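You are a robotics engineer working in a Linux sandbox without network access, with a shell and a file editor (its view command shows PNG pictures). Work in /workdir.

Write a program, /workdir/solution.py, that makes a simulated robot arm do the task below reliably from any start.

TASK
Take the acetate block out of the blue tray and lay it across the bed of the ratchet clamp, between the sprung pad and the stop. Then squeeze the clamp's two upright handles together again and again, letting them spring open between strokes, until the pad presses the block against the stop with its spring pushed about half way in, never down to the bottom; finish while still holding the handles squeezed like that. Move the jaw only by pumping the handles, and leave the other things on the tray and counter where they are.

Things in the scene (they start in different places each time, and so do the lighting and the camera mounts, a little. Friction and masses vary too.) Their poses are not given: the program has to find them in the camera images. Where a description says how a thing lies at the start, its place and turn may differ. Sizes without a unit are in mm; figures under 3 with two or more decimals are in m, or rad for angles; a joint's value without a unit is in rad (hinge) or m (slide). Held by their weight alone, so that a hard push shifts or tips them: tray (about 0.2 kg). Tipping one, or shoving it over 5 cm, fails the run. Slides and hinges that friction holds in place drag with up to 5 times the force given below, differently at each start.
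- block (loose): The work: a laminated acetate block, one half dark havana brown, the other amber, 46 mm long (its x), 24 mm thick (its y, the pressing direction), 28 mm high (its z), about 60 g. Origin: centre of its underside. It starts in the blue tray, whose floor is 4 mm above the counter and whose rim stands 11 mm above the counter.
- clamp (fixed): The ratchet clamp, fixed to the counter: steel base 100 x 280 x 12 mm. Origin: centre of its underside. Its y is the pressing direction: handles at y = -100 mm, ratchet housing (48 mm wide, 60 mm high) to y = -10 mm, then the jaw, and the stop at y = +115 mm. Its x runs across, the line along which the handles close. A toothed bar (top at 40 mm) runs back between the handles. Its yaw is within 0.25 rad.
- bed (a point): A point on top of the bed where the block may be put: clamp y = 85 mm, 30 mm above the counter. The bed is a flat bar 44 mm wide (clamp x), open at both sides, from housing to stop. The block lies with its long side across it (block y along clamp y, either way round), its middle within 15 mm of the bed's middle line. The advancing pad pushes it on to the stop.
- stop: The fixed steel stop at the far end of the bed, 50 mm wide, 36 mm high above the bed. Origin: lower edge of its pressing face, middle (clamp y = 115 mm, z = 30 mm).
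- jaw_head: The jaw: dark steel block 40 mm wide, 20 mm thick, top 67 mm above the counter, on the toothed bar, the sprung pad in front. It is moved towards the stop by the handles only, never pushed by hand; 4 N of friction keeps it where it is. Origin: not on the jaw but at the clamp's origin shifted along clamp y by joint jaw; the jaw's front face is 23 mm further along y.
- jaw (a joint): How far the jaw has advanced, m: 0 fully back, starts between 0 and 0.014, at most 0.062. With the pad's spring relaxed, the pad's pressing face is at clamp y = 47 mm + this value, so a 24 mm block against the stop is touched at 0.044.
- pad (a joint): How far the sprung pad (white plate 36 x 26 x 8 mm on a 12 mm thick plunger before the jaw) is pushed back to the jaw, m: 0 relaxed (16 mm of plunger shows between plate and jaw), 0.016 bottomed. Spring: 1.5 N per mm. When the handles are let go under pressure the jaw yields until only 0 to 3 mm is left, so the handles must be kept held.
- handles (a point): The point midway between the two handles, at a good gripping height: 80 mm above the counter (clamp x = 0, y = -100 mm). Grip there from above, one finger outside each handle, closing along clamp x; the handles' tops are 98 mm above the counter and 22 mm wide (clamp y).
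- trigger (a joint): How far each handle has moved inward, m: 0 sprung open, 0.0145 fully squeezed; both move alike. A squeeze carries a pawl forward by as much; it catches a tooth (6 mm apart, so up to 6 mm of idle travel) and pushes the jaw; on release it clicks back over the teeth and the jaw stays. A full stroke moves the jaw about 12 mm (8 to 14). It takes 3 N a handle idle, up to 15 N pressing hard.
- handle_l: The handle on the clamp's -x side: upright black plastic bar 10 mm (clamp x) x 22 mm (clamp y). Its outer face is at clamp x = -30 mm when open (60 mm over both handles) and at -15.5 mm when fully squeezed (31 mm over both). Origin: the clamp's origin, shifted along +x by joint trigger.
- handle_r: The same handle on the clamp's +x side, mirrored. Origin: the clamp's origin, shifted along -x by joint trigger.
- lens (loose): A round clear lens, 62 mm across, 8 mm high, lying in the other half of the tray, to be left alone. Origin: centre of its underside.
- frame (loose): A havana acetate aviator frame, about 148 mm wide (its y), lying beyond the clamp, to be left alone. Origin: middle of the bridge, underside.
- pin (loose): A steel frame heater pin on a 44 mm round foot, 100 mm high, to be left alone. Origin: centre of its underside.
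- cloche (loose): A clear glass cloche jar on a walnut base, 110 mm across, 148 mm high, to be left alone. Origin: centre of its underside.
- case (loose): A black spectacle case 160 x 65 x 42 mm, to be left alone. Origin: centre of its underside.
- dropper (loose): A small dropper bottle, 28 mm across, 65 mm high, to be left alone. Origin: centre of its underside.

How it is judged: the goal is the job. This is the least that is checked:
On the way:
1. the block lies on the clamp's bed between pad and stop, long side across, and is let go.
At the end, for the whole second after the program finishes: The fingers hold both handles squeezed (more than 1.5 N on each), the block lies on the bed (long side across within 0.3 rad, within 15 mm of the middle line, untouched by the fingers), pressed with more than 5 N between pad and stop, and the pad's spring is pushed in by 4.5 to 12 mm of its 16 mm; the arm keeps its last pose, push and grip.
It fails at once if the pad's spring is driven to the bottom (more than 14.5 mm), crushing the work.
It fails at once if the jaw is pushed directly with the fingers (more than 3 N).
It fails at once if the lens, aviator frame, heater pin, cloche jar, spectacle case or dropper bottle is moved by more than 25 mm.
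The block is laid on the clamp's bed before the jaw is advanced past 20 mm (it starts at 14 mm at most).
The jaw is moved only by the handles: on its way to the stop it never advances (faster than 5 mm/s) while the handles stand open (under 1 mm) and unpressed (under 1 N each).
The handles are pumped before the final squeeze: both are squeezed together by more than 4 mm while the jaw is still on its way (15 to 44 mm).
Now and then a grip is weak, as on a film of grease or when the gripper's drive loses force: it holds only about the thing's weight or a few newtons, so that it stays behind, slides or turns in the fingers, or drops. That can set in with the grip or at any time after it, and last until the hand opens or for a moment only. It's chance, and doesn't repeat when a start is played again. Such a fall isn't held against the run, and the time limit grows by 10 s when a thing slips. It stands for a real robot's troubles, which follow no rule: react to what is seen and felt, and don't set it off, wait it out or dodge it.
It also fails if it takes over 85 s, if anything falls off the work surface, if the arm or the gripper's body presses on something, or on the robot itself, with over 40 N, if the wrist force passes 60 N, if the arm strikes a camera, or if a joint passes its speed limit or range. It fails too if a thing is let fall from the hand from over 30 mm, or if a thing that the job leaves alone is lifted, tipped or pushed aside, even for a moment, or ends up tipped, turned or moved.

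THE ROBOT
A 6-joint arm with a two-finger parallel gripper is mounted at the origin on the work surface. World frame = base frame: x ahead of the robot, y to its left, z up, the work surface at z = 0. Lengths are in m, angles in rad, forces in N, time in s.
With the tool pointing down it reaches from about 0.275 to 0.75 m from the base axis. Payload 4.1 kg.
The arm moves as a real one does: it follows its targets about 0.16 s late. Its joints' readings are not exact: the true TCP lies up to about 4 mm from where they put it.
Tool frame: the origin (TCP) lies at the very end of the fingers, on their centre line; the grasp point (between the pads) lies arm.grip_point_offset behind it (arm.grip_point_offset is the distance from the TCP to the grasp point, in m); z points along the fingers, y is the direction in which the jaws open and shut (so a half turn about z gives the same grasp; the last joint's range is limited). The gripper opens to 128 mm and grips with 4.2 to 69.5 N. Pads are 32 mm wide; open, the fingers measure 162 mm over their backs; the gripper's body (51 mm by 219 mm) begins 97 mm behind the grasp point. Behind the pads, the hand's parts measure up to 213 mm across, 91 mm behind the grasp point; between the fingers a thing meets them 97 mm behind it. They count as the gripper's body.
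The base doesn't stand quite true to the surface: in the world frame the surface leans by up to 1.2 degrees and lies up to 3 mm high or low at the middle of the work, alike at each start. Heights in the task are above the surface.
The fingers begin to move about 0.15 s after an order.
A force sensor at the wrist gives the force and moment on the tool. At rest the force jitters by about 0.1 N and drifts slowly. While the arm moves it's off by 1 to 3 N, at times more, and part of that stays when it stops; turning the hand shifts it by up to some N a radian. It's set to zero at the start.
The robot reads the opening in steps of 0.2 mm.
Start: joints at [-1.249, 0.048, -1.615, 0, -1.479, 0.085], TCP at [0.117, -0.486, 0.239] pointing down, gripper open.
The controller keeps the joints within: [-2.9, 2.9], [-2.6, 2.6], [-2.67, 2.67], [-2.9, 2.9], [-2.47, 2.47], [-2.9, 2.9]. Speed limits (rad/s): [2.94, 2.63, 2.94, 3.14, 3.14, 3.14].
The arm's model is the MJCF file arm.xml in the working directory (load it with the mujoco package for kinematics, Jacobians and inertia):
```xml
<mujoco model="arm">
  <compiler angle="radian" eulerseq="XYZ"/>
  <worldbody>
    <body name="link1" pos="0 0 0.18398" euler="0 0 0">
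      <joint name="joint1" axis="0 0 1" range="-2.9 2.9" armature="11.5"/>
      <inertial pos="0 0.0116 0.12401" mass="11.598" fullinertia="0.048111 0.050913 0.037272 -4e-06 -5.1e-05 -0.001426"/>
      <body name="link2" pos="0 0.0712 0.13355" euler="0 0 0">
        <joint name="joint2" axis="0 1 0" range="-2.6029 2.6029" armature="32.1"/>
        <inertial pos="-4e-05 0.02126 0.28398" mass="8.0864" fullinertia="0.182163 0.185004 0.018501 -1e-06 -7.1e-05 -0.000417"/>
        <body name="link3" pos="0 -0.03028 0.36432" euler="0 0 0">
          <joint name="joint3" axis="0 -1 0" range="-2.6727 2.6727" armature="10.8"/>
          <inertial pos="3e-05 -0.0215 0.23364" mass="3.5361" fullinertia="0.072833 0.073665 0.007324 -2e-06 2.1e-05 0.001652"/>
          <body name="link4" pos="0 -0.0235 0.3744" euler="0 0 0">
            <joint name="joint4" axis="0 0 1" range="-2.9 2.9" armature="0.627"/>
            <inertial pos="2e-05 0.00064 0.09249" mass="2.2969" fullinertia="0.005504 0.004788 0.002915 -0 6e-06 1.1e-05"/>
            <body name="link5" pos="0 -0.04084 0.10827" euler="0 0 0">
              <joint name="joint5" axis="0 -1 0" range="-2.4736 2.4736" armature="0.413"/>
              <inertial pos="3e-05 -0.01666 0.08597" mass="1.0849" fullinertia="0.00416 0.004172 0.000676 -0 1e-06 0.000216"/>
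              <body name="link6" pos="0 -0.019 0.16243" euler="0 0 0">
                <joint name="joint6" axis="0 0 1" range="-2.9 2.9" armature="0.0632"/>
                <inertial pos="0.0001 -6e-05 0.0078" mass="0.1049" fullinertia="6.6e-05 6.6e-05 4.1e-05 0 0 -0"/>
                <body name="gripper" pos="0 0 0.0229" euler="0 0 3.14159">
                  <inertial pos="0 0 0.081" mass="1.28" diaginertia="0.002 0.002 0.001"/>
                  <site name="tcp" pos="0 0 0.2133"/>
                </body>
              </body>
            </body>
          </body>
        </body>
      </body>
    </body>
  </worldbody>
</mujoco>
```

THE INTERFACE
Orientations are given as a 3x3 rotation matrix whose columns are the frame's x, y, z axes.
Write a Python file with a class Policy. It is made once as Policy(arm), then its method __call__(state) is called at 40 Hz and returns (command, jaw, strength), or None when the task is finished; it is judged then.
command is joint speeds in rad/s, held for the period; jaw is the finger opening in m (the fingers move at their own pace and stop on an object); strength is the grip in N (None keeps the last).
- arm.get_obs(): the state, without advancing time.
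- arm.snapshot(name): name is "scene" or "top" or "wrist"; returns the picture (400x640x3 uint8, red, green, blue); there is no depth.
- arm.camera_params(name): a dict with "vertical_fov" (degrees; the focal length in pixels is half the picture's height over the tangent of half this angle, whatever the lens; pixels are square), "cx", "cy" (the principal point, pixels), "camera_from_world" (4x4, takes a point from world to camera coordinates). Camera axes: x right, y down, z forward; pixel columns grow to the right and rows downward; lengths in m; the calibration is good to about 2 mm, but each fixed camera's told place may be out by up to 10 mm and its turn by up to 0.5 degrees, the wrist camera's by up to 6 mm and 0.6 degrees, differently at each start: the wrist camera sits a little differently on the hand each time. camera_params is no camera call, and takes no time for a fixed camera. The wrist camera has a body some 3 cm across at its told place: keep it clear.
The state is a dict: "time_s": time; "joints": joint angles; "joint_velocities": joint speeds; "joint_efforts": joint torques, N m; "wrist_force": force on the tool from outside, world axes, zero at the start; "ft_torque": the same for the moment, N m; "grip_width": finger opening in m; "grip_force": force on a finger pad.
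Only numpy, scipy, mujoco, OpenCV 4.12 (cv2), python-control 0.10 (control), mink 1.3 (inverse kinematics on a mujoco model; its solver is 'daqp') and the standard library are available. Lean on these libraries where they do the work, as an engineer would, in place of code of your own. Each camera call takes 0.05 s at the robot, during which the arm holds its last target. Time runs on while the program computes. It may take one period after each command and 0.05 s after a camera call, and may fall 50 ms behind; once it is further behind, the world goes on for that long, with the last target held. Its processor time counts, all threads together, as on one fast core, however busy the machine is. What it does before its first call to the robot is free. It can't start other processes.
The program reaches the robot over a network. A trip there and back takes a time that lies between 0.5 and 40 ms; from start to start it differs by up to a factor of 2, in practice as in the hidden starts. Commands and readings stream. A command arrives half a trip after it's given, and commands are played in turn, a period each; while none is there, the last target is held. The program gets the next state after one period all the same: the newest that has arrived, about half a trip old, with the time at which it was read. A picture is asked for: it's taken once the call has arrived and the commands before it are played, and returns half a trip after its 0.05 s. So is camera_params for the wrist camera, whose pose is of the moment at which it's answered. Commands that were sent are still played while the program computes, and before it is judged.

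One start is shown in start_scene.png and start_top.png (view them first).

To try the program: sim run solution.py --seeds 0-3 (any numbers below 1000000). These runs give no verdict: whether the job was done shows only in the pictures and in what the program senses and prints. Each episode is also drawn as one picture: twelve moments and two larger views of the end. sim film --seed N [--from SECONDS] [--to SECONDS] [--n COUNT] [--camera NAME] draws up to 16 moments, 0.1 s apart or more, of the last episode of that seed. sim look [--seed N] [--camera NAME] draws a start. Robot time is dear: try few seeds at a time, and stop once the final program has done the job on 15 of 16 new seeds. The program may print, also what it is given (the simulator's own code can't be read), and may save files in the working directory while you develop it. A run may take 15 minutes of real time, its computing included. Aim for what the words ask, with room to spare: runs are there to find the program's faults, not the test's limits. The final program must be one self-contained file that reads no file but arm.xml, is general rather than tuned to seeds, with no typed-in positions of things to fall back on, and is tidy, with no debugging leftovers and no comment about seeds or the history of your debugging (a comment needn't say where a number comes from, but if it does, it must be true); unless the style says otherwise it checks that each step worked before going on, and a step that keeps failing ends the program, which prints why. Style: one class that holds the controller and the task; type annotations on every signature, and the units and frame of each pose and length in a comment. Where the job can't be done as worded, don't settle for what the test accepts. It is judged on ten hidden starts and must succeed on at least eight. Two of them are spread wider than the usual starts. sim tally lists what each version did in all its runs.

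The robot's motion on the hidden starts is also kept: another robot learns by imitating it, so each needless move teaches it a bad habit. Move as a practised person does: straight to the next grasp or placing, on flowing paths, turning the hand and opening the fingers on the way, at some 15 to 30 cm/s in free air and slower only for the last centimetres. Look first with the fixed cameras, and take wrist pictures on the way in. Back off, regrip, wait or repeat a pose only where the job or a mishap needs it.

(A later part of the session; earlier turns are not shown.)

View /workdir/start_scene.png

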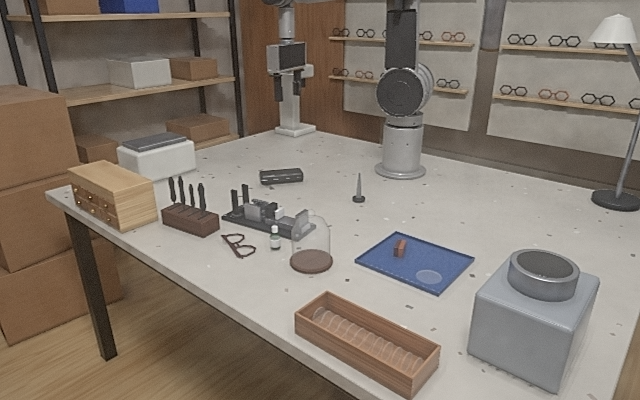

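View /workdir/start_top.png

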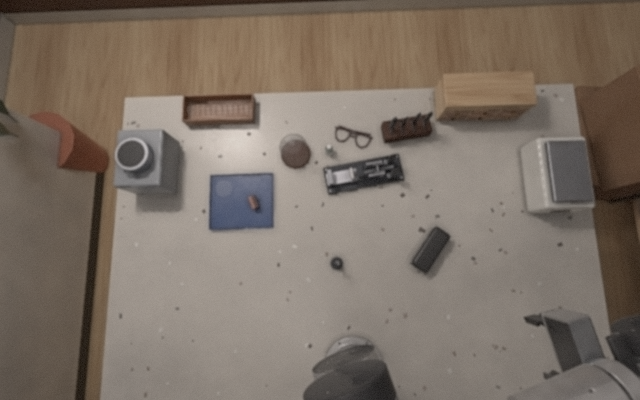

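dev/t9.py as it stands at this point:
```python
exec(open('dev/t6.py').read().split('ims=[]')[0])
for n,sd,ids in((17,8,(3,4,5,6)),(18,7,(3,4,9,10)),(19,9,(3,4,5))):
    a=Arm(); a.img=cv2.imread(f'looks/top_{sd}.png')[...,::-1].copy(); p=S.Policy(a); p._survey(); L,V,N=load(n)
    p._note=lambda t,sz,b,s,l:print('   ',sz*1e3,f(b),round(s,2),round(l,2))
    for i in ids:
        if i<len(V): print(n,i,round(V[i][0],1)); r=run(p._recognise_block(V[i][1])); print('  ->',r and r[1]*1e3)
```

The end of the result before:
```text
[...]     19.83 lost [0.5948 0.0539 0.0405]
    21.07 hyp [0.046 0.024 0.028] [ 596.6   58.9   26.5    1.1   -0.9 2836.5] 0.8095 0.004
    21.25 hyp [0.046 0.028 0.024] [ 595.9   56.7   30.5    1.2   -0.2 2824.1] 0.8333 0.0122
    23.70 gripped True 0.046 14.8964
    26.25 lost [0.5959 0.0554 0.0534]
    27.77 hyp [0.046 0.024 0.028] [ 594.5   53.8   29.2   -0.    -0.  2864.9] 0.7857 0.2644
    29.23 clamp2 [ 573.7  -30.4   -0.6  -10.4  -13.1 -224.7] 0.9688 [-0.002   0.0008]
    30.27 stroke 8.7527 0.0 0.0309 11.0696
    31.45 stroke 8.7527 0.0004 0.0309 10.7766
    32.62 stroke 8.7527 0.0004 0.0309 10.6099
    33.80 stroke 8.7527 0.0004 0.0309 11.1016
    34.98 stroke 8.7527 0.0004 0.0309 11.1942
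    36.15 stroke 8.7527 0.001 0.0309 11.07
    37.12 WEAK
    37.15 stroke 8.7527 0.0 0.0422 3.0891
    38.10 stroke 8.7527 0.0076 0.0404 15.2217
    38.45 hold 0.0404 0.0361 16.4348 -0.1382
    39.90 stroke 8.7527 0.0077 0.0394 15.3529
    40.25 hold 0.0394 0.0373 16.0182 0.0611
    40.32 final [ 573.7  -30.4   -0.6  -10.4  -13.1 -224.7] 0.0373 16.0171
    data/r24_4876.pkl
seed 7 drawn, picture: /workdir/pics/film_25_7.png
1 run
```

```bash
cd /workdir; python dev/plot.py data/r23_*; cp m2.png m3.png; python dev/plot.py data/r24_*;sim film --seed 13 --from 7.5 --to 16.5 --n 6 --camera wrist; cp $(ls -t pics/part* | head -1) m4.png
```

View /workdir/m3.png

View /workdir/m2.png

View /workdir/m4.png

```text
picture: /workdir/pics/part_5_13.png
```

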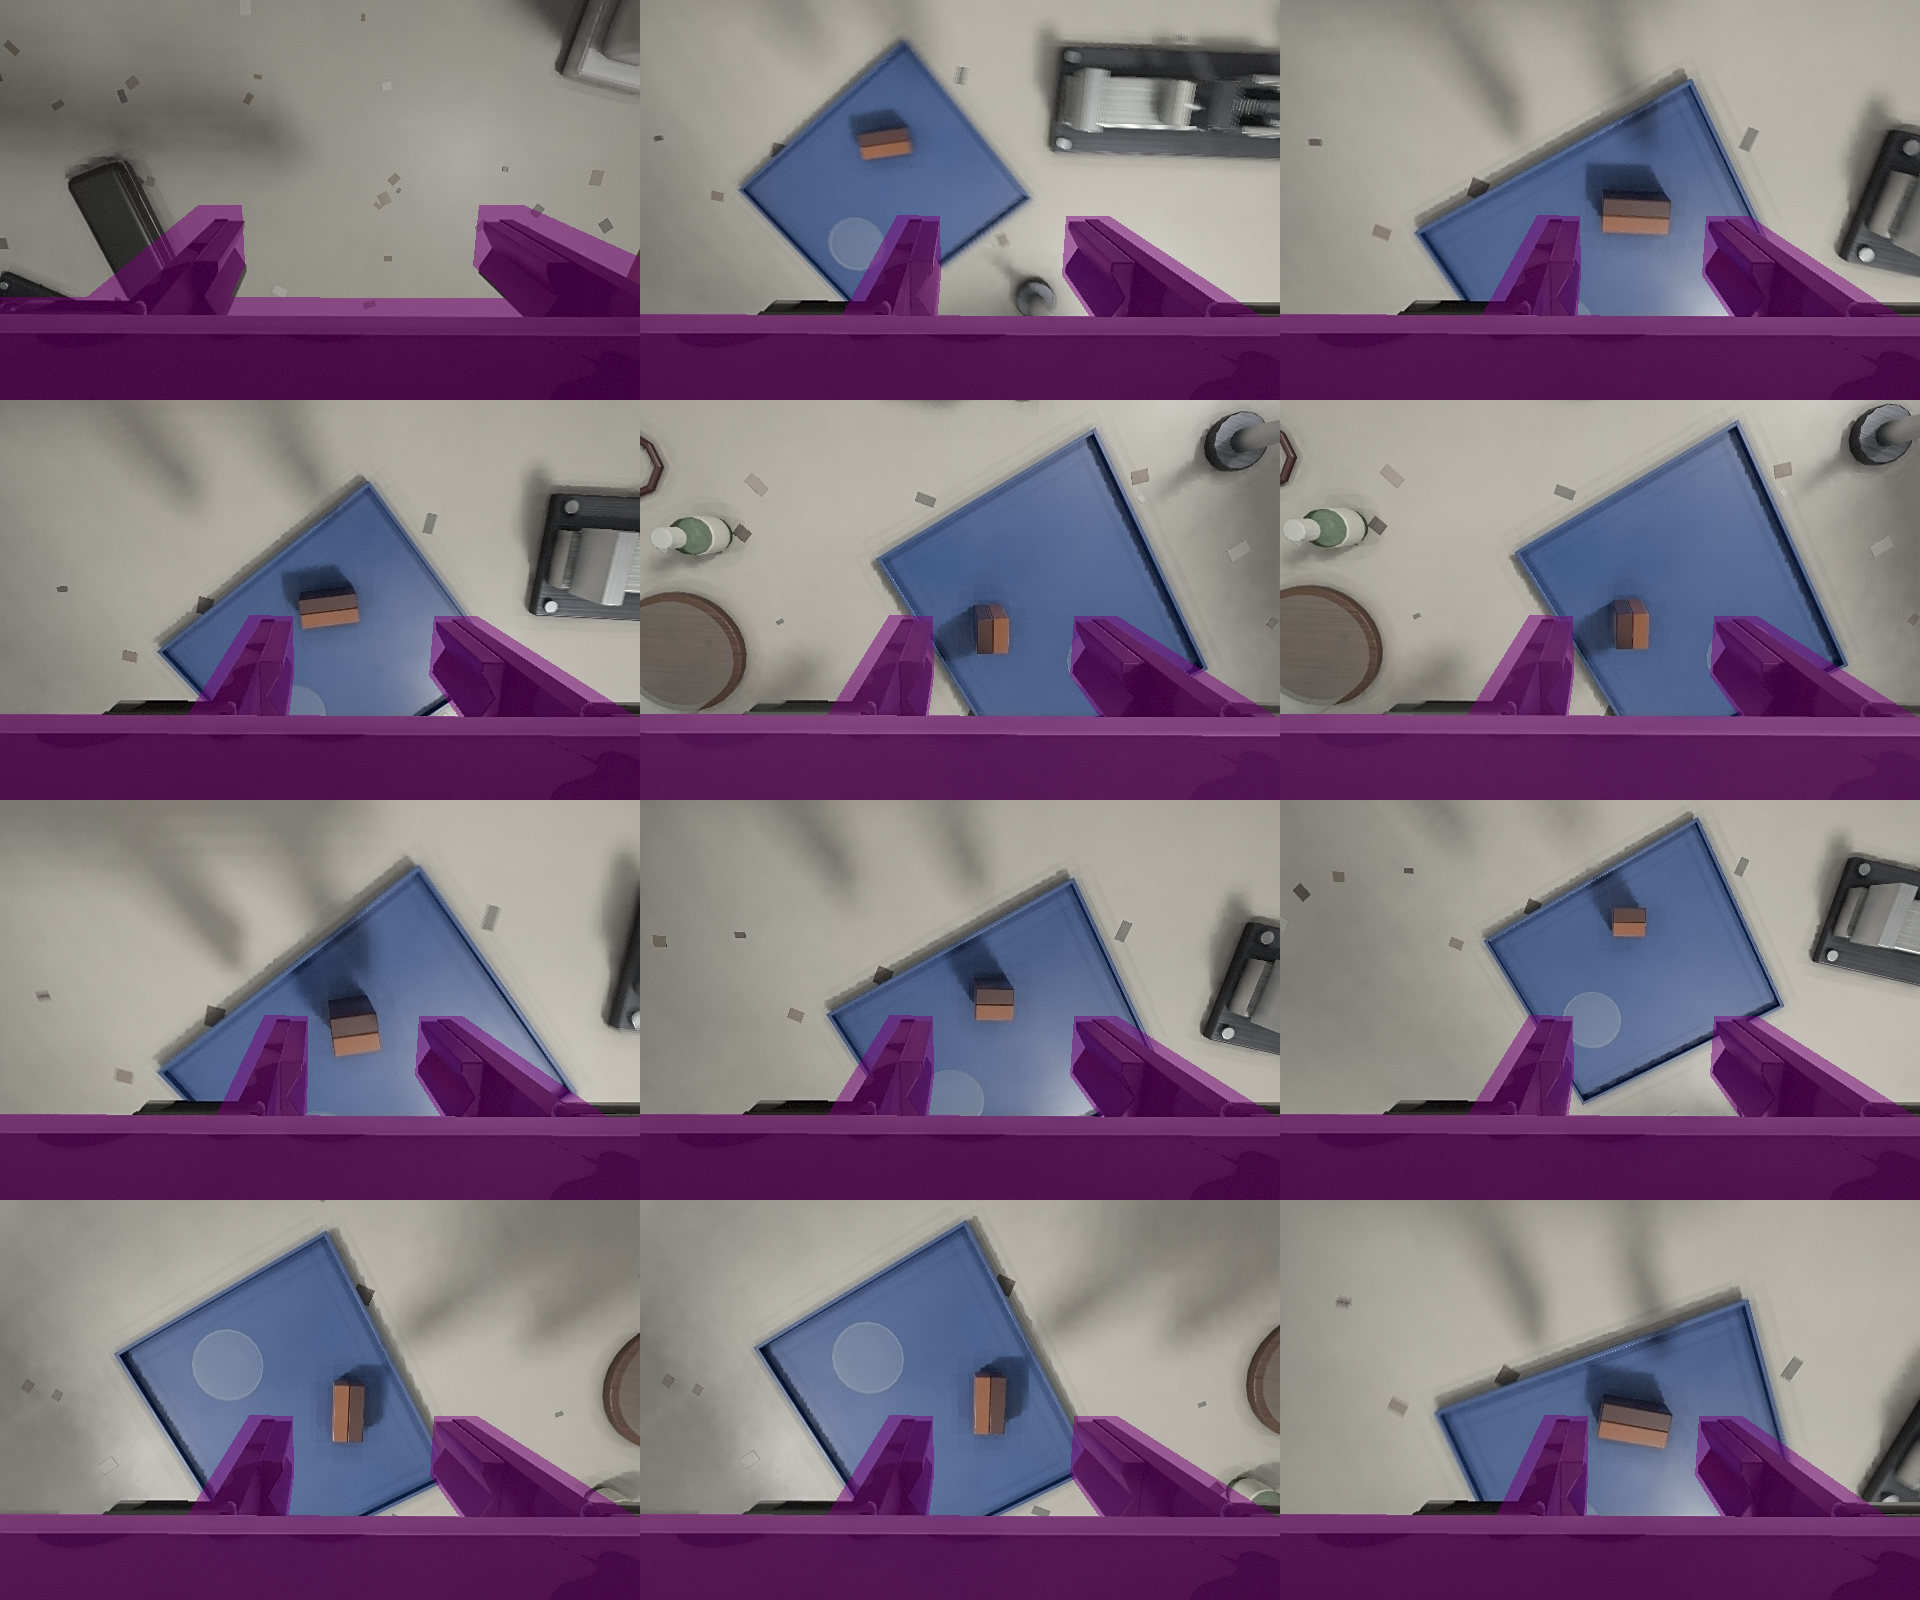

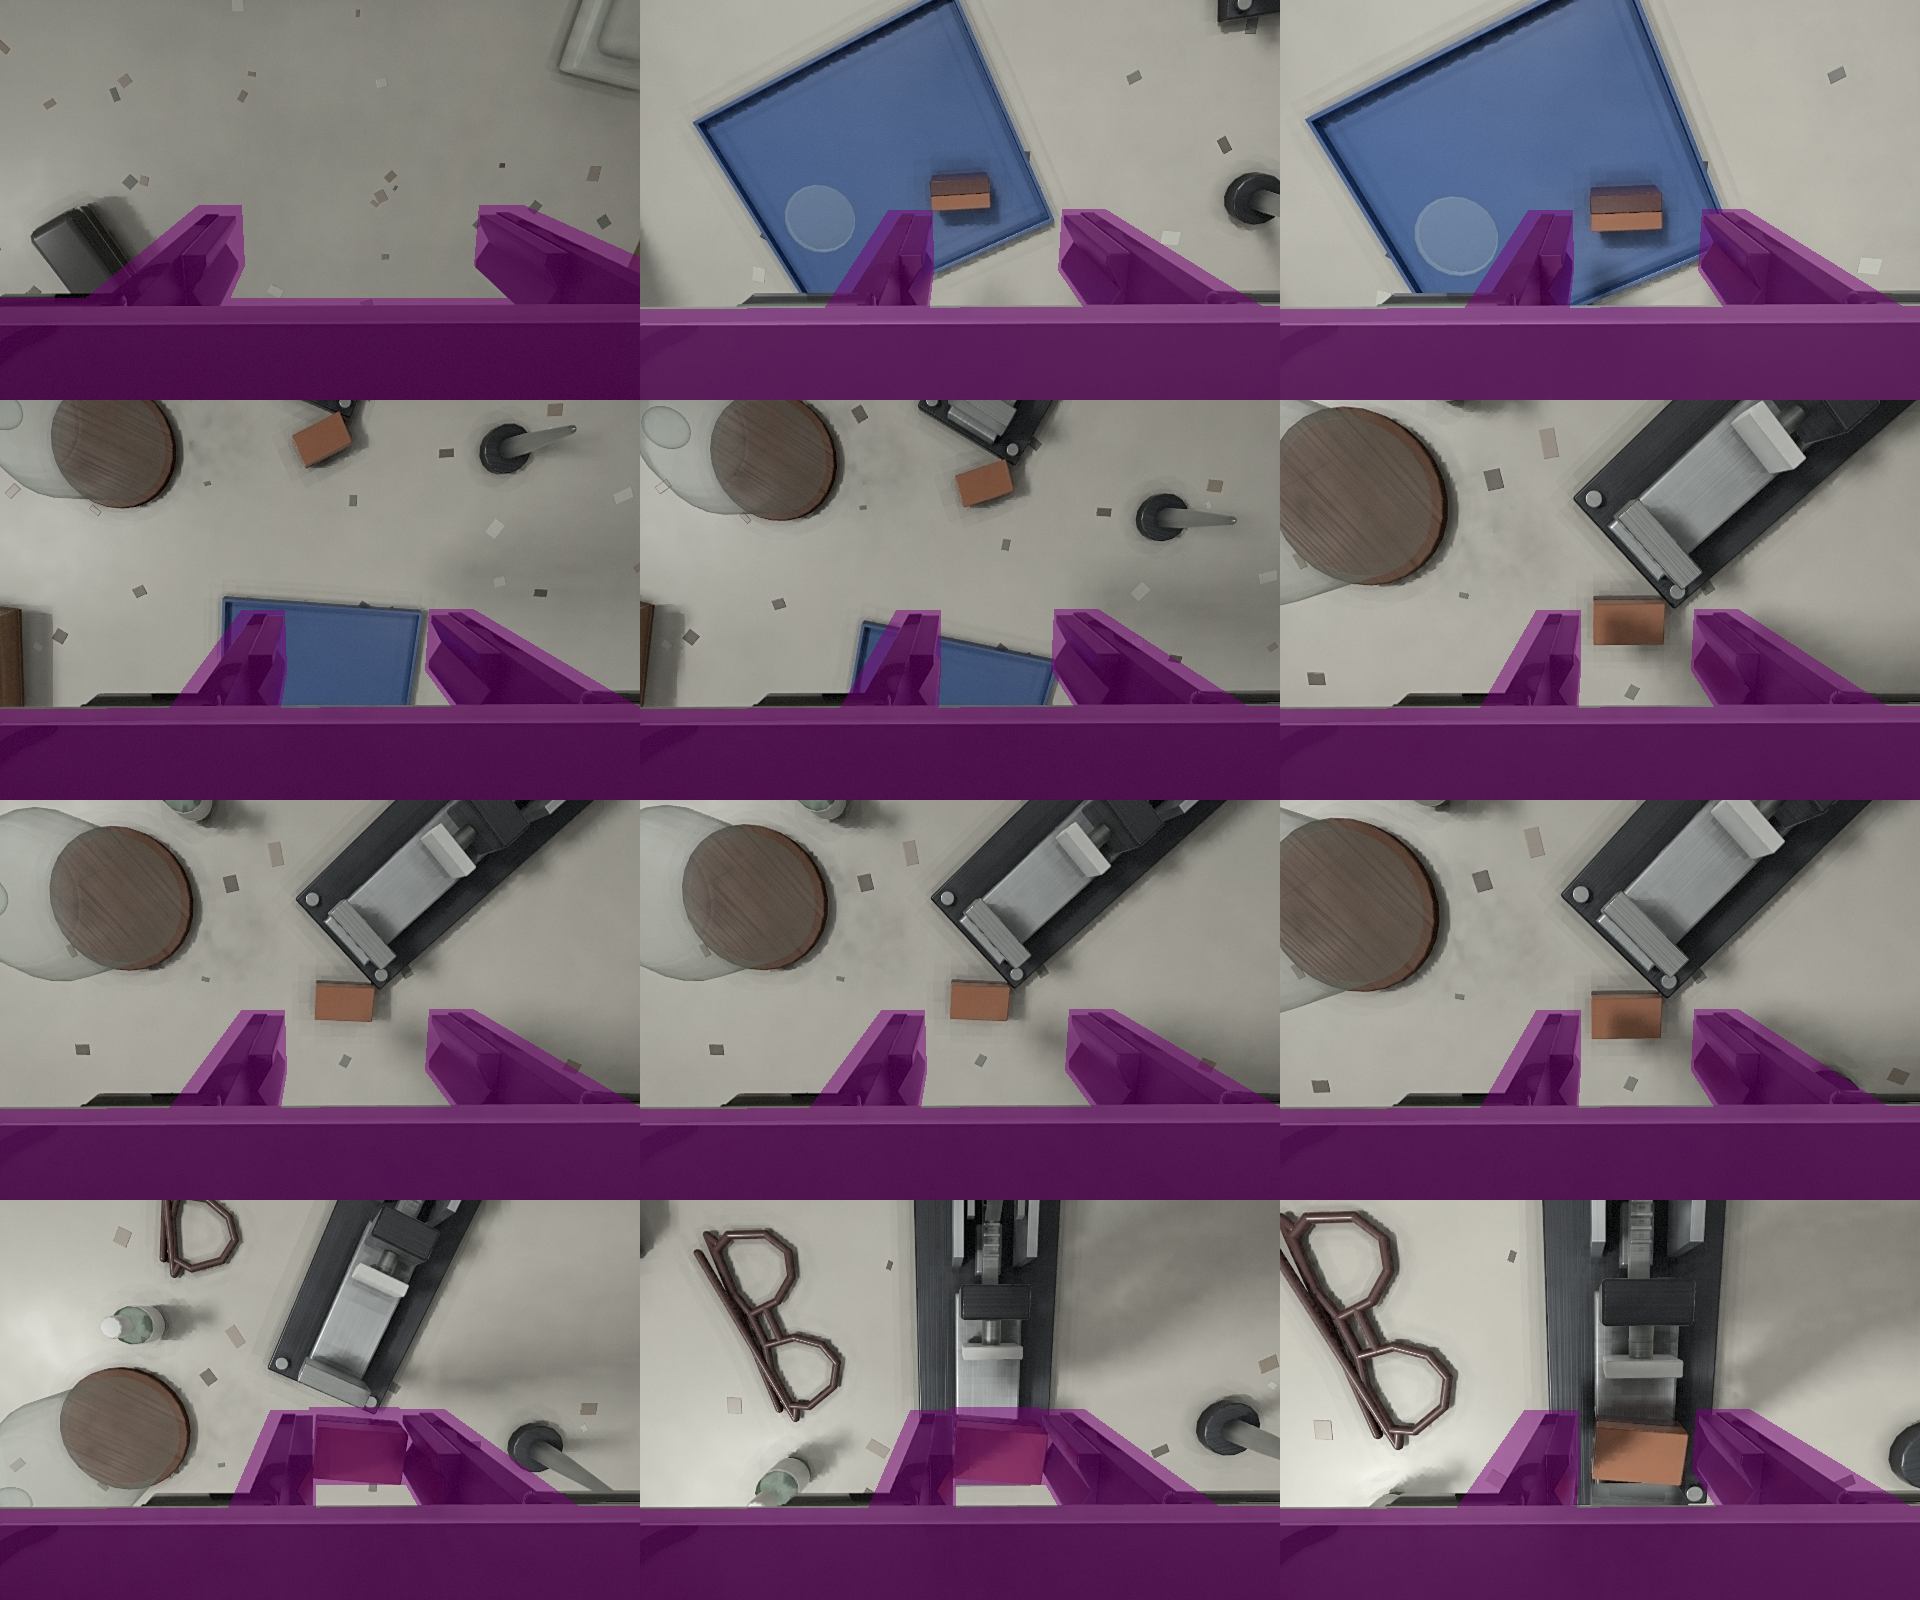

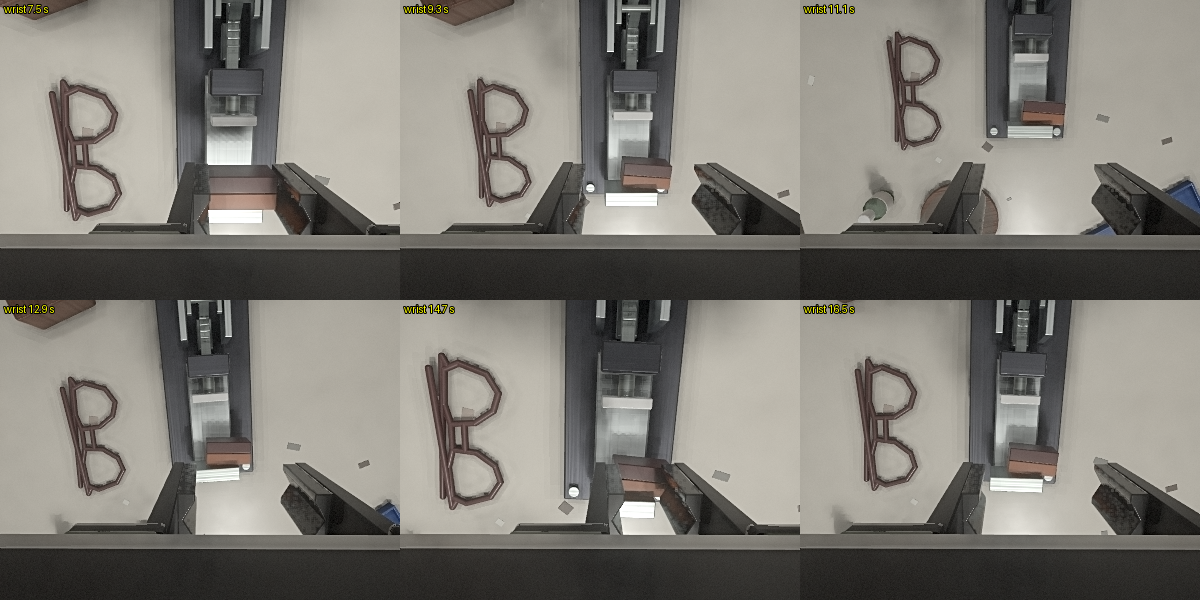

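```bash
cd /workdir; cat > dev/t9.py <<'E'
exec(open('dev/t6.py').read().split('ims=[]')[0])
ims=[]
for n,sd,ids in((23,11,(3,4,7,8,9)),(21,11,(3,)),(22,13,(5,)),(17,8,(4,5)),(18,7,(3,10,11)),(19,9,(4,)),(24,7,(3,12,13))):
    a=Arm(); a.img=cv2.imread(f'looks/top_{sd}.png')[...,::-1].copy(); p=S.Policy(a); p._survey(); L,V,N=load(n)
    c=[x[2][0] for x in N if x[1]=='clamp2']
    if c: p._clamp=c[0]
    for i in ids:
        H=[]; p._note=lambda t,sz,b,s,l:(print('   ',sz*1e3,f(b),round(s,2),round(l,2)),H.append((sz,b)))
        print(n,i,round(V[i][0],1)); v=V[i][1]; r=run(p._recognise_block(v)); print('  ->',r and r[1]*1e3)
        if not H: continue
        c=np.clip(P._project(v[1],H[0][1][:3,3]).astype(int),50,[590,350]); H=(H+H[-1:]*3)[:3]
        ims.append(np.hstack([ov(v,b,P._box_edges(sz,np.linalg.inv(v[1][0]@b)[:3,3],.003),(c[0]-50,c[1]-50,100,100),2) for sz,b in H]))
ims+=[ims[0]*0]*(-len(ims)%3); cv2.imwrite('m1.png',np.vstack([np.hstack(ims[i:i+3]) for i in range(0,len(ims),3)]))
E
python dev/t9.py
```

View /workdir/m1.png

```text
23 3 6.1
    [46. 24. 28.] [ 494.4  186.4    1.8    0.1    0.1 1534.7] 0.73 0.5
    [46. 28. 24.] [ 493.   186.4    5.     0.1    0.1 1536.7] 0.68 0.78
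    [24. 28. 46.] [502.5 178.6  -8.7   0.3  -0.5 -29.3] 0.77 0.32
  -> [24. 28. 46.]
23 4 13.2
    [46. 24. 28.] [ 498.7  195.4   -3.3   -0.2    0.4 1516.4] 0.57 0.33
    [46. 28. 24.] [ 498.3  195.6   -0.2   -0.2    0.1 1534.3] 0.52 0.34
    [24. 28. 46.] [ 502.8  193.     8.7   -0.    -0.2 1748.5] 0.38 0.3
  -> [46. 24. 28.]
23 7 19.6
    [46. 24. 28.] [ 497.5  190.6    3.8   -0.5    0.5 1559.4] 0.37 0.28
    [46. 28. 24.] [ 498.7  190.4    4.2   -0.4    0.4 1568.9] 0.4 0.31
    [24. 28. 46.] [ 497.5  199.8    7.     0.4   -0.4 1502.9] 0.42 0.09
  -> None
23 8 21.4
    [46. 24. 28.] [ 500.9  191.1    3.8   -0.5    0.6 1584.7] 0.45 0.35
    [46. 28. 24.] [ 499.3  191.     3.5   -0.3    0.5 1595.3] 0.39 0.23
    [24. 28. 46.] [501.1 198.8   0.8  -0.2  -0.1 -14.1] 0.94 0.35
  -> [24. 28. 46.]
23 9 30.1
    [46. 24. 28.] [ 502.   198.7    1.7   -0.9   -0.4 1567.4] 0.83 0.33
  -> [46. 24. 28.]
21 3 7.5
    [46. 24. 28.] [  496.4   131.      2.     -0.6     0.6 -2919.1] 0.88 0.26
  -> [46. 24. 28.]
22 5 8.9
    [46. 24. 28.] [ 655.3   61.7   31.7    0.2   -0.1 3048.5] 0.67 0.26
    [46. 28. 24.] [ 653.5   75.2   37.8    0.     0.3 3089.1] 0.42 0.05
    [24. 28. 46.] [  662.4    62.     34.6    -0.2     0.  -1523.4] 0.22 0.32
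  -> [46. 24. 28.]
17 4 8.8
    [46. 24. 28.] [ 342.5   10.1   -1.8    0.    -0.3 2870.9] 0.67 0.32
    [46. 28. 24.] [ 342.2    8.8   -0.    -0.2    0.1 2728.6] 0.48 0.35
    [24. 28. 46.] [ 352.4    5.3   -1.4    0.2    0.3 2687.1] 0.18 0.12
  -> [46. 24. 28.]
17 5 12.3
    [46. 24. 28.] [ 343.1   10.    -2.9   -0.1    0.2 2875.5] 0.76 0.33
  -> [46. 24. 28.]
18 3 8.2
    [46. 24. 28.] [  555.3   133.5    -5.7     0.1    -0.  -2820.7] 0.87 0.01
    [46. 28. 24.] [  555.7   132.     -2.9     0.1    -0.  -2821.8] 0.81 0.01
  -> [46. 28. 24.]
18 10 20.0
    [46. 24. 28.] [ 595.7   55.9   26.5    0.7   -0.8 2918.1] 0.83 0.01
    [46. 28. 24.] [ 595.3   53.8   30.4    0.6   -0.1 2917.2] 0.84 0.02
  -> [46. 28. 24.]
18 11 26.5
    [46. 24. 28.] [ 593.6   46.2   30.7    0.4   -1.  2935.7] 0.89 0.26
  -> [46. 24. 28.]
19 4 9.2
    [46. 24. 28.] [ 424.8  -47.    -4.9    0.2   -0.2 1779.6] 0.74 0.0
    [46. 28. 24.] [ 426.   -46.5   -2.6    0.3   -0.3 1780.2] 0.73 0.0
    [24. 28. 46.] [ 437.7  -57.4   -0.     0.1   -0.2 1769. ] 0.36 0.0
  -> [46. 28. 24.]
24 3 8.3
    [46. 24. 28.] [  583.8   139.4    -3.8    -1.1     0.2 -2558. ] 0.88 0.0
    [46. 28. 24.] [  583.3   139.7    -3.     -0.6    -0.7 -2550.9] 0.81 0.0
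  -> [46. 28. 24.]
24 12 20.9
    [46. 24. 28.] [ 596.6   58.9   26.5    1.1   -0.9 2836.5] 0.81 0.0
    [46. 28. 24.] [ 595.9   56.7   30.5    1.2   -0.2 2824.1] 0.83 0.01
  -> [46. 28. 24.]
24 13 27.6
    [46. 24. 28.] [ 594.5   53.8   29.2   -0.    -0.  2864.9] 0.79 0.26
  -> [46. 24. 28.]
```

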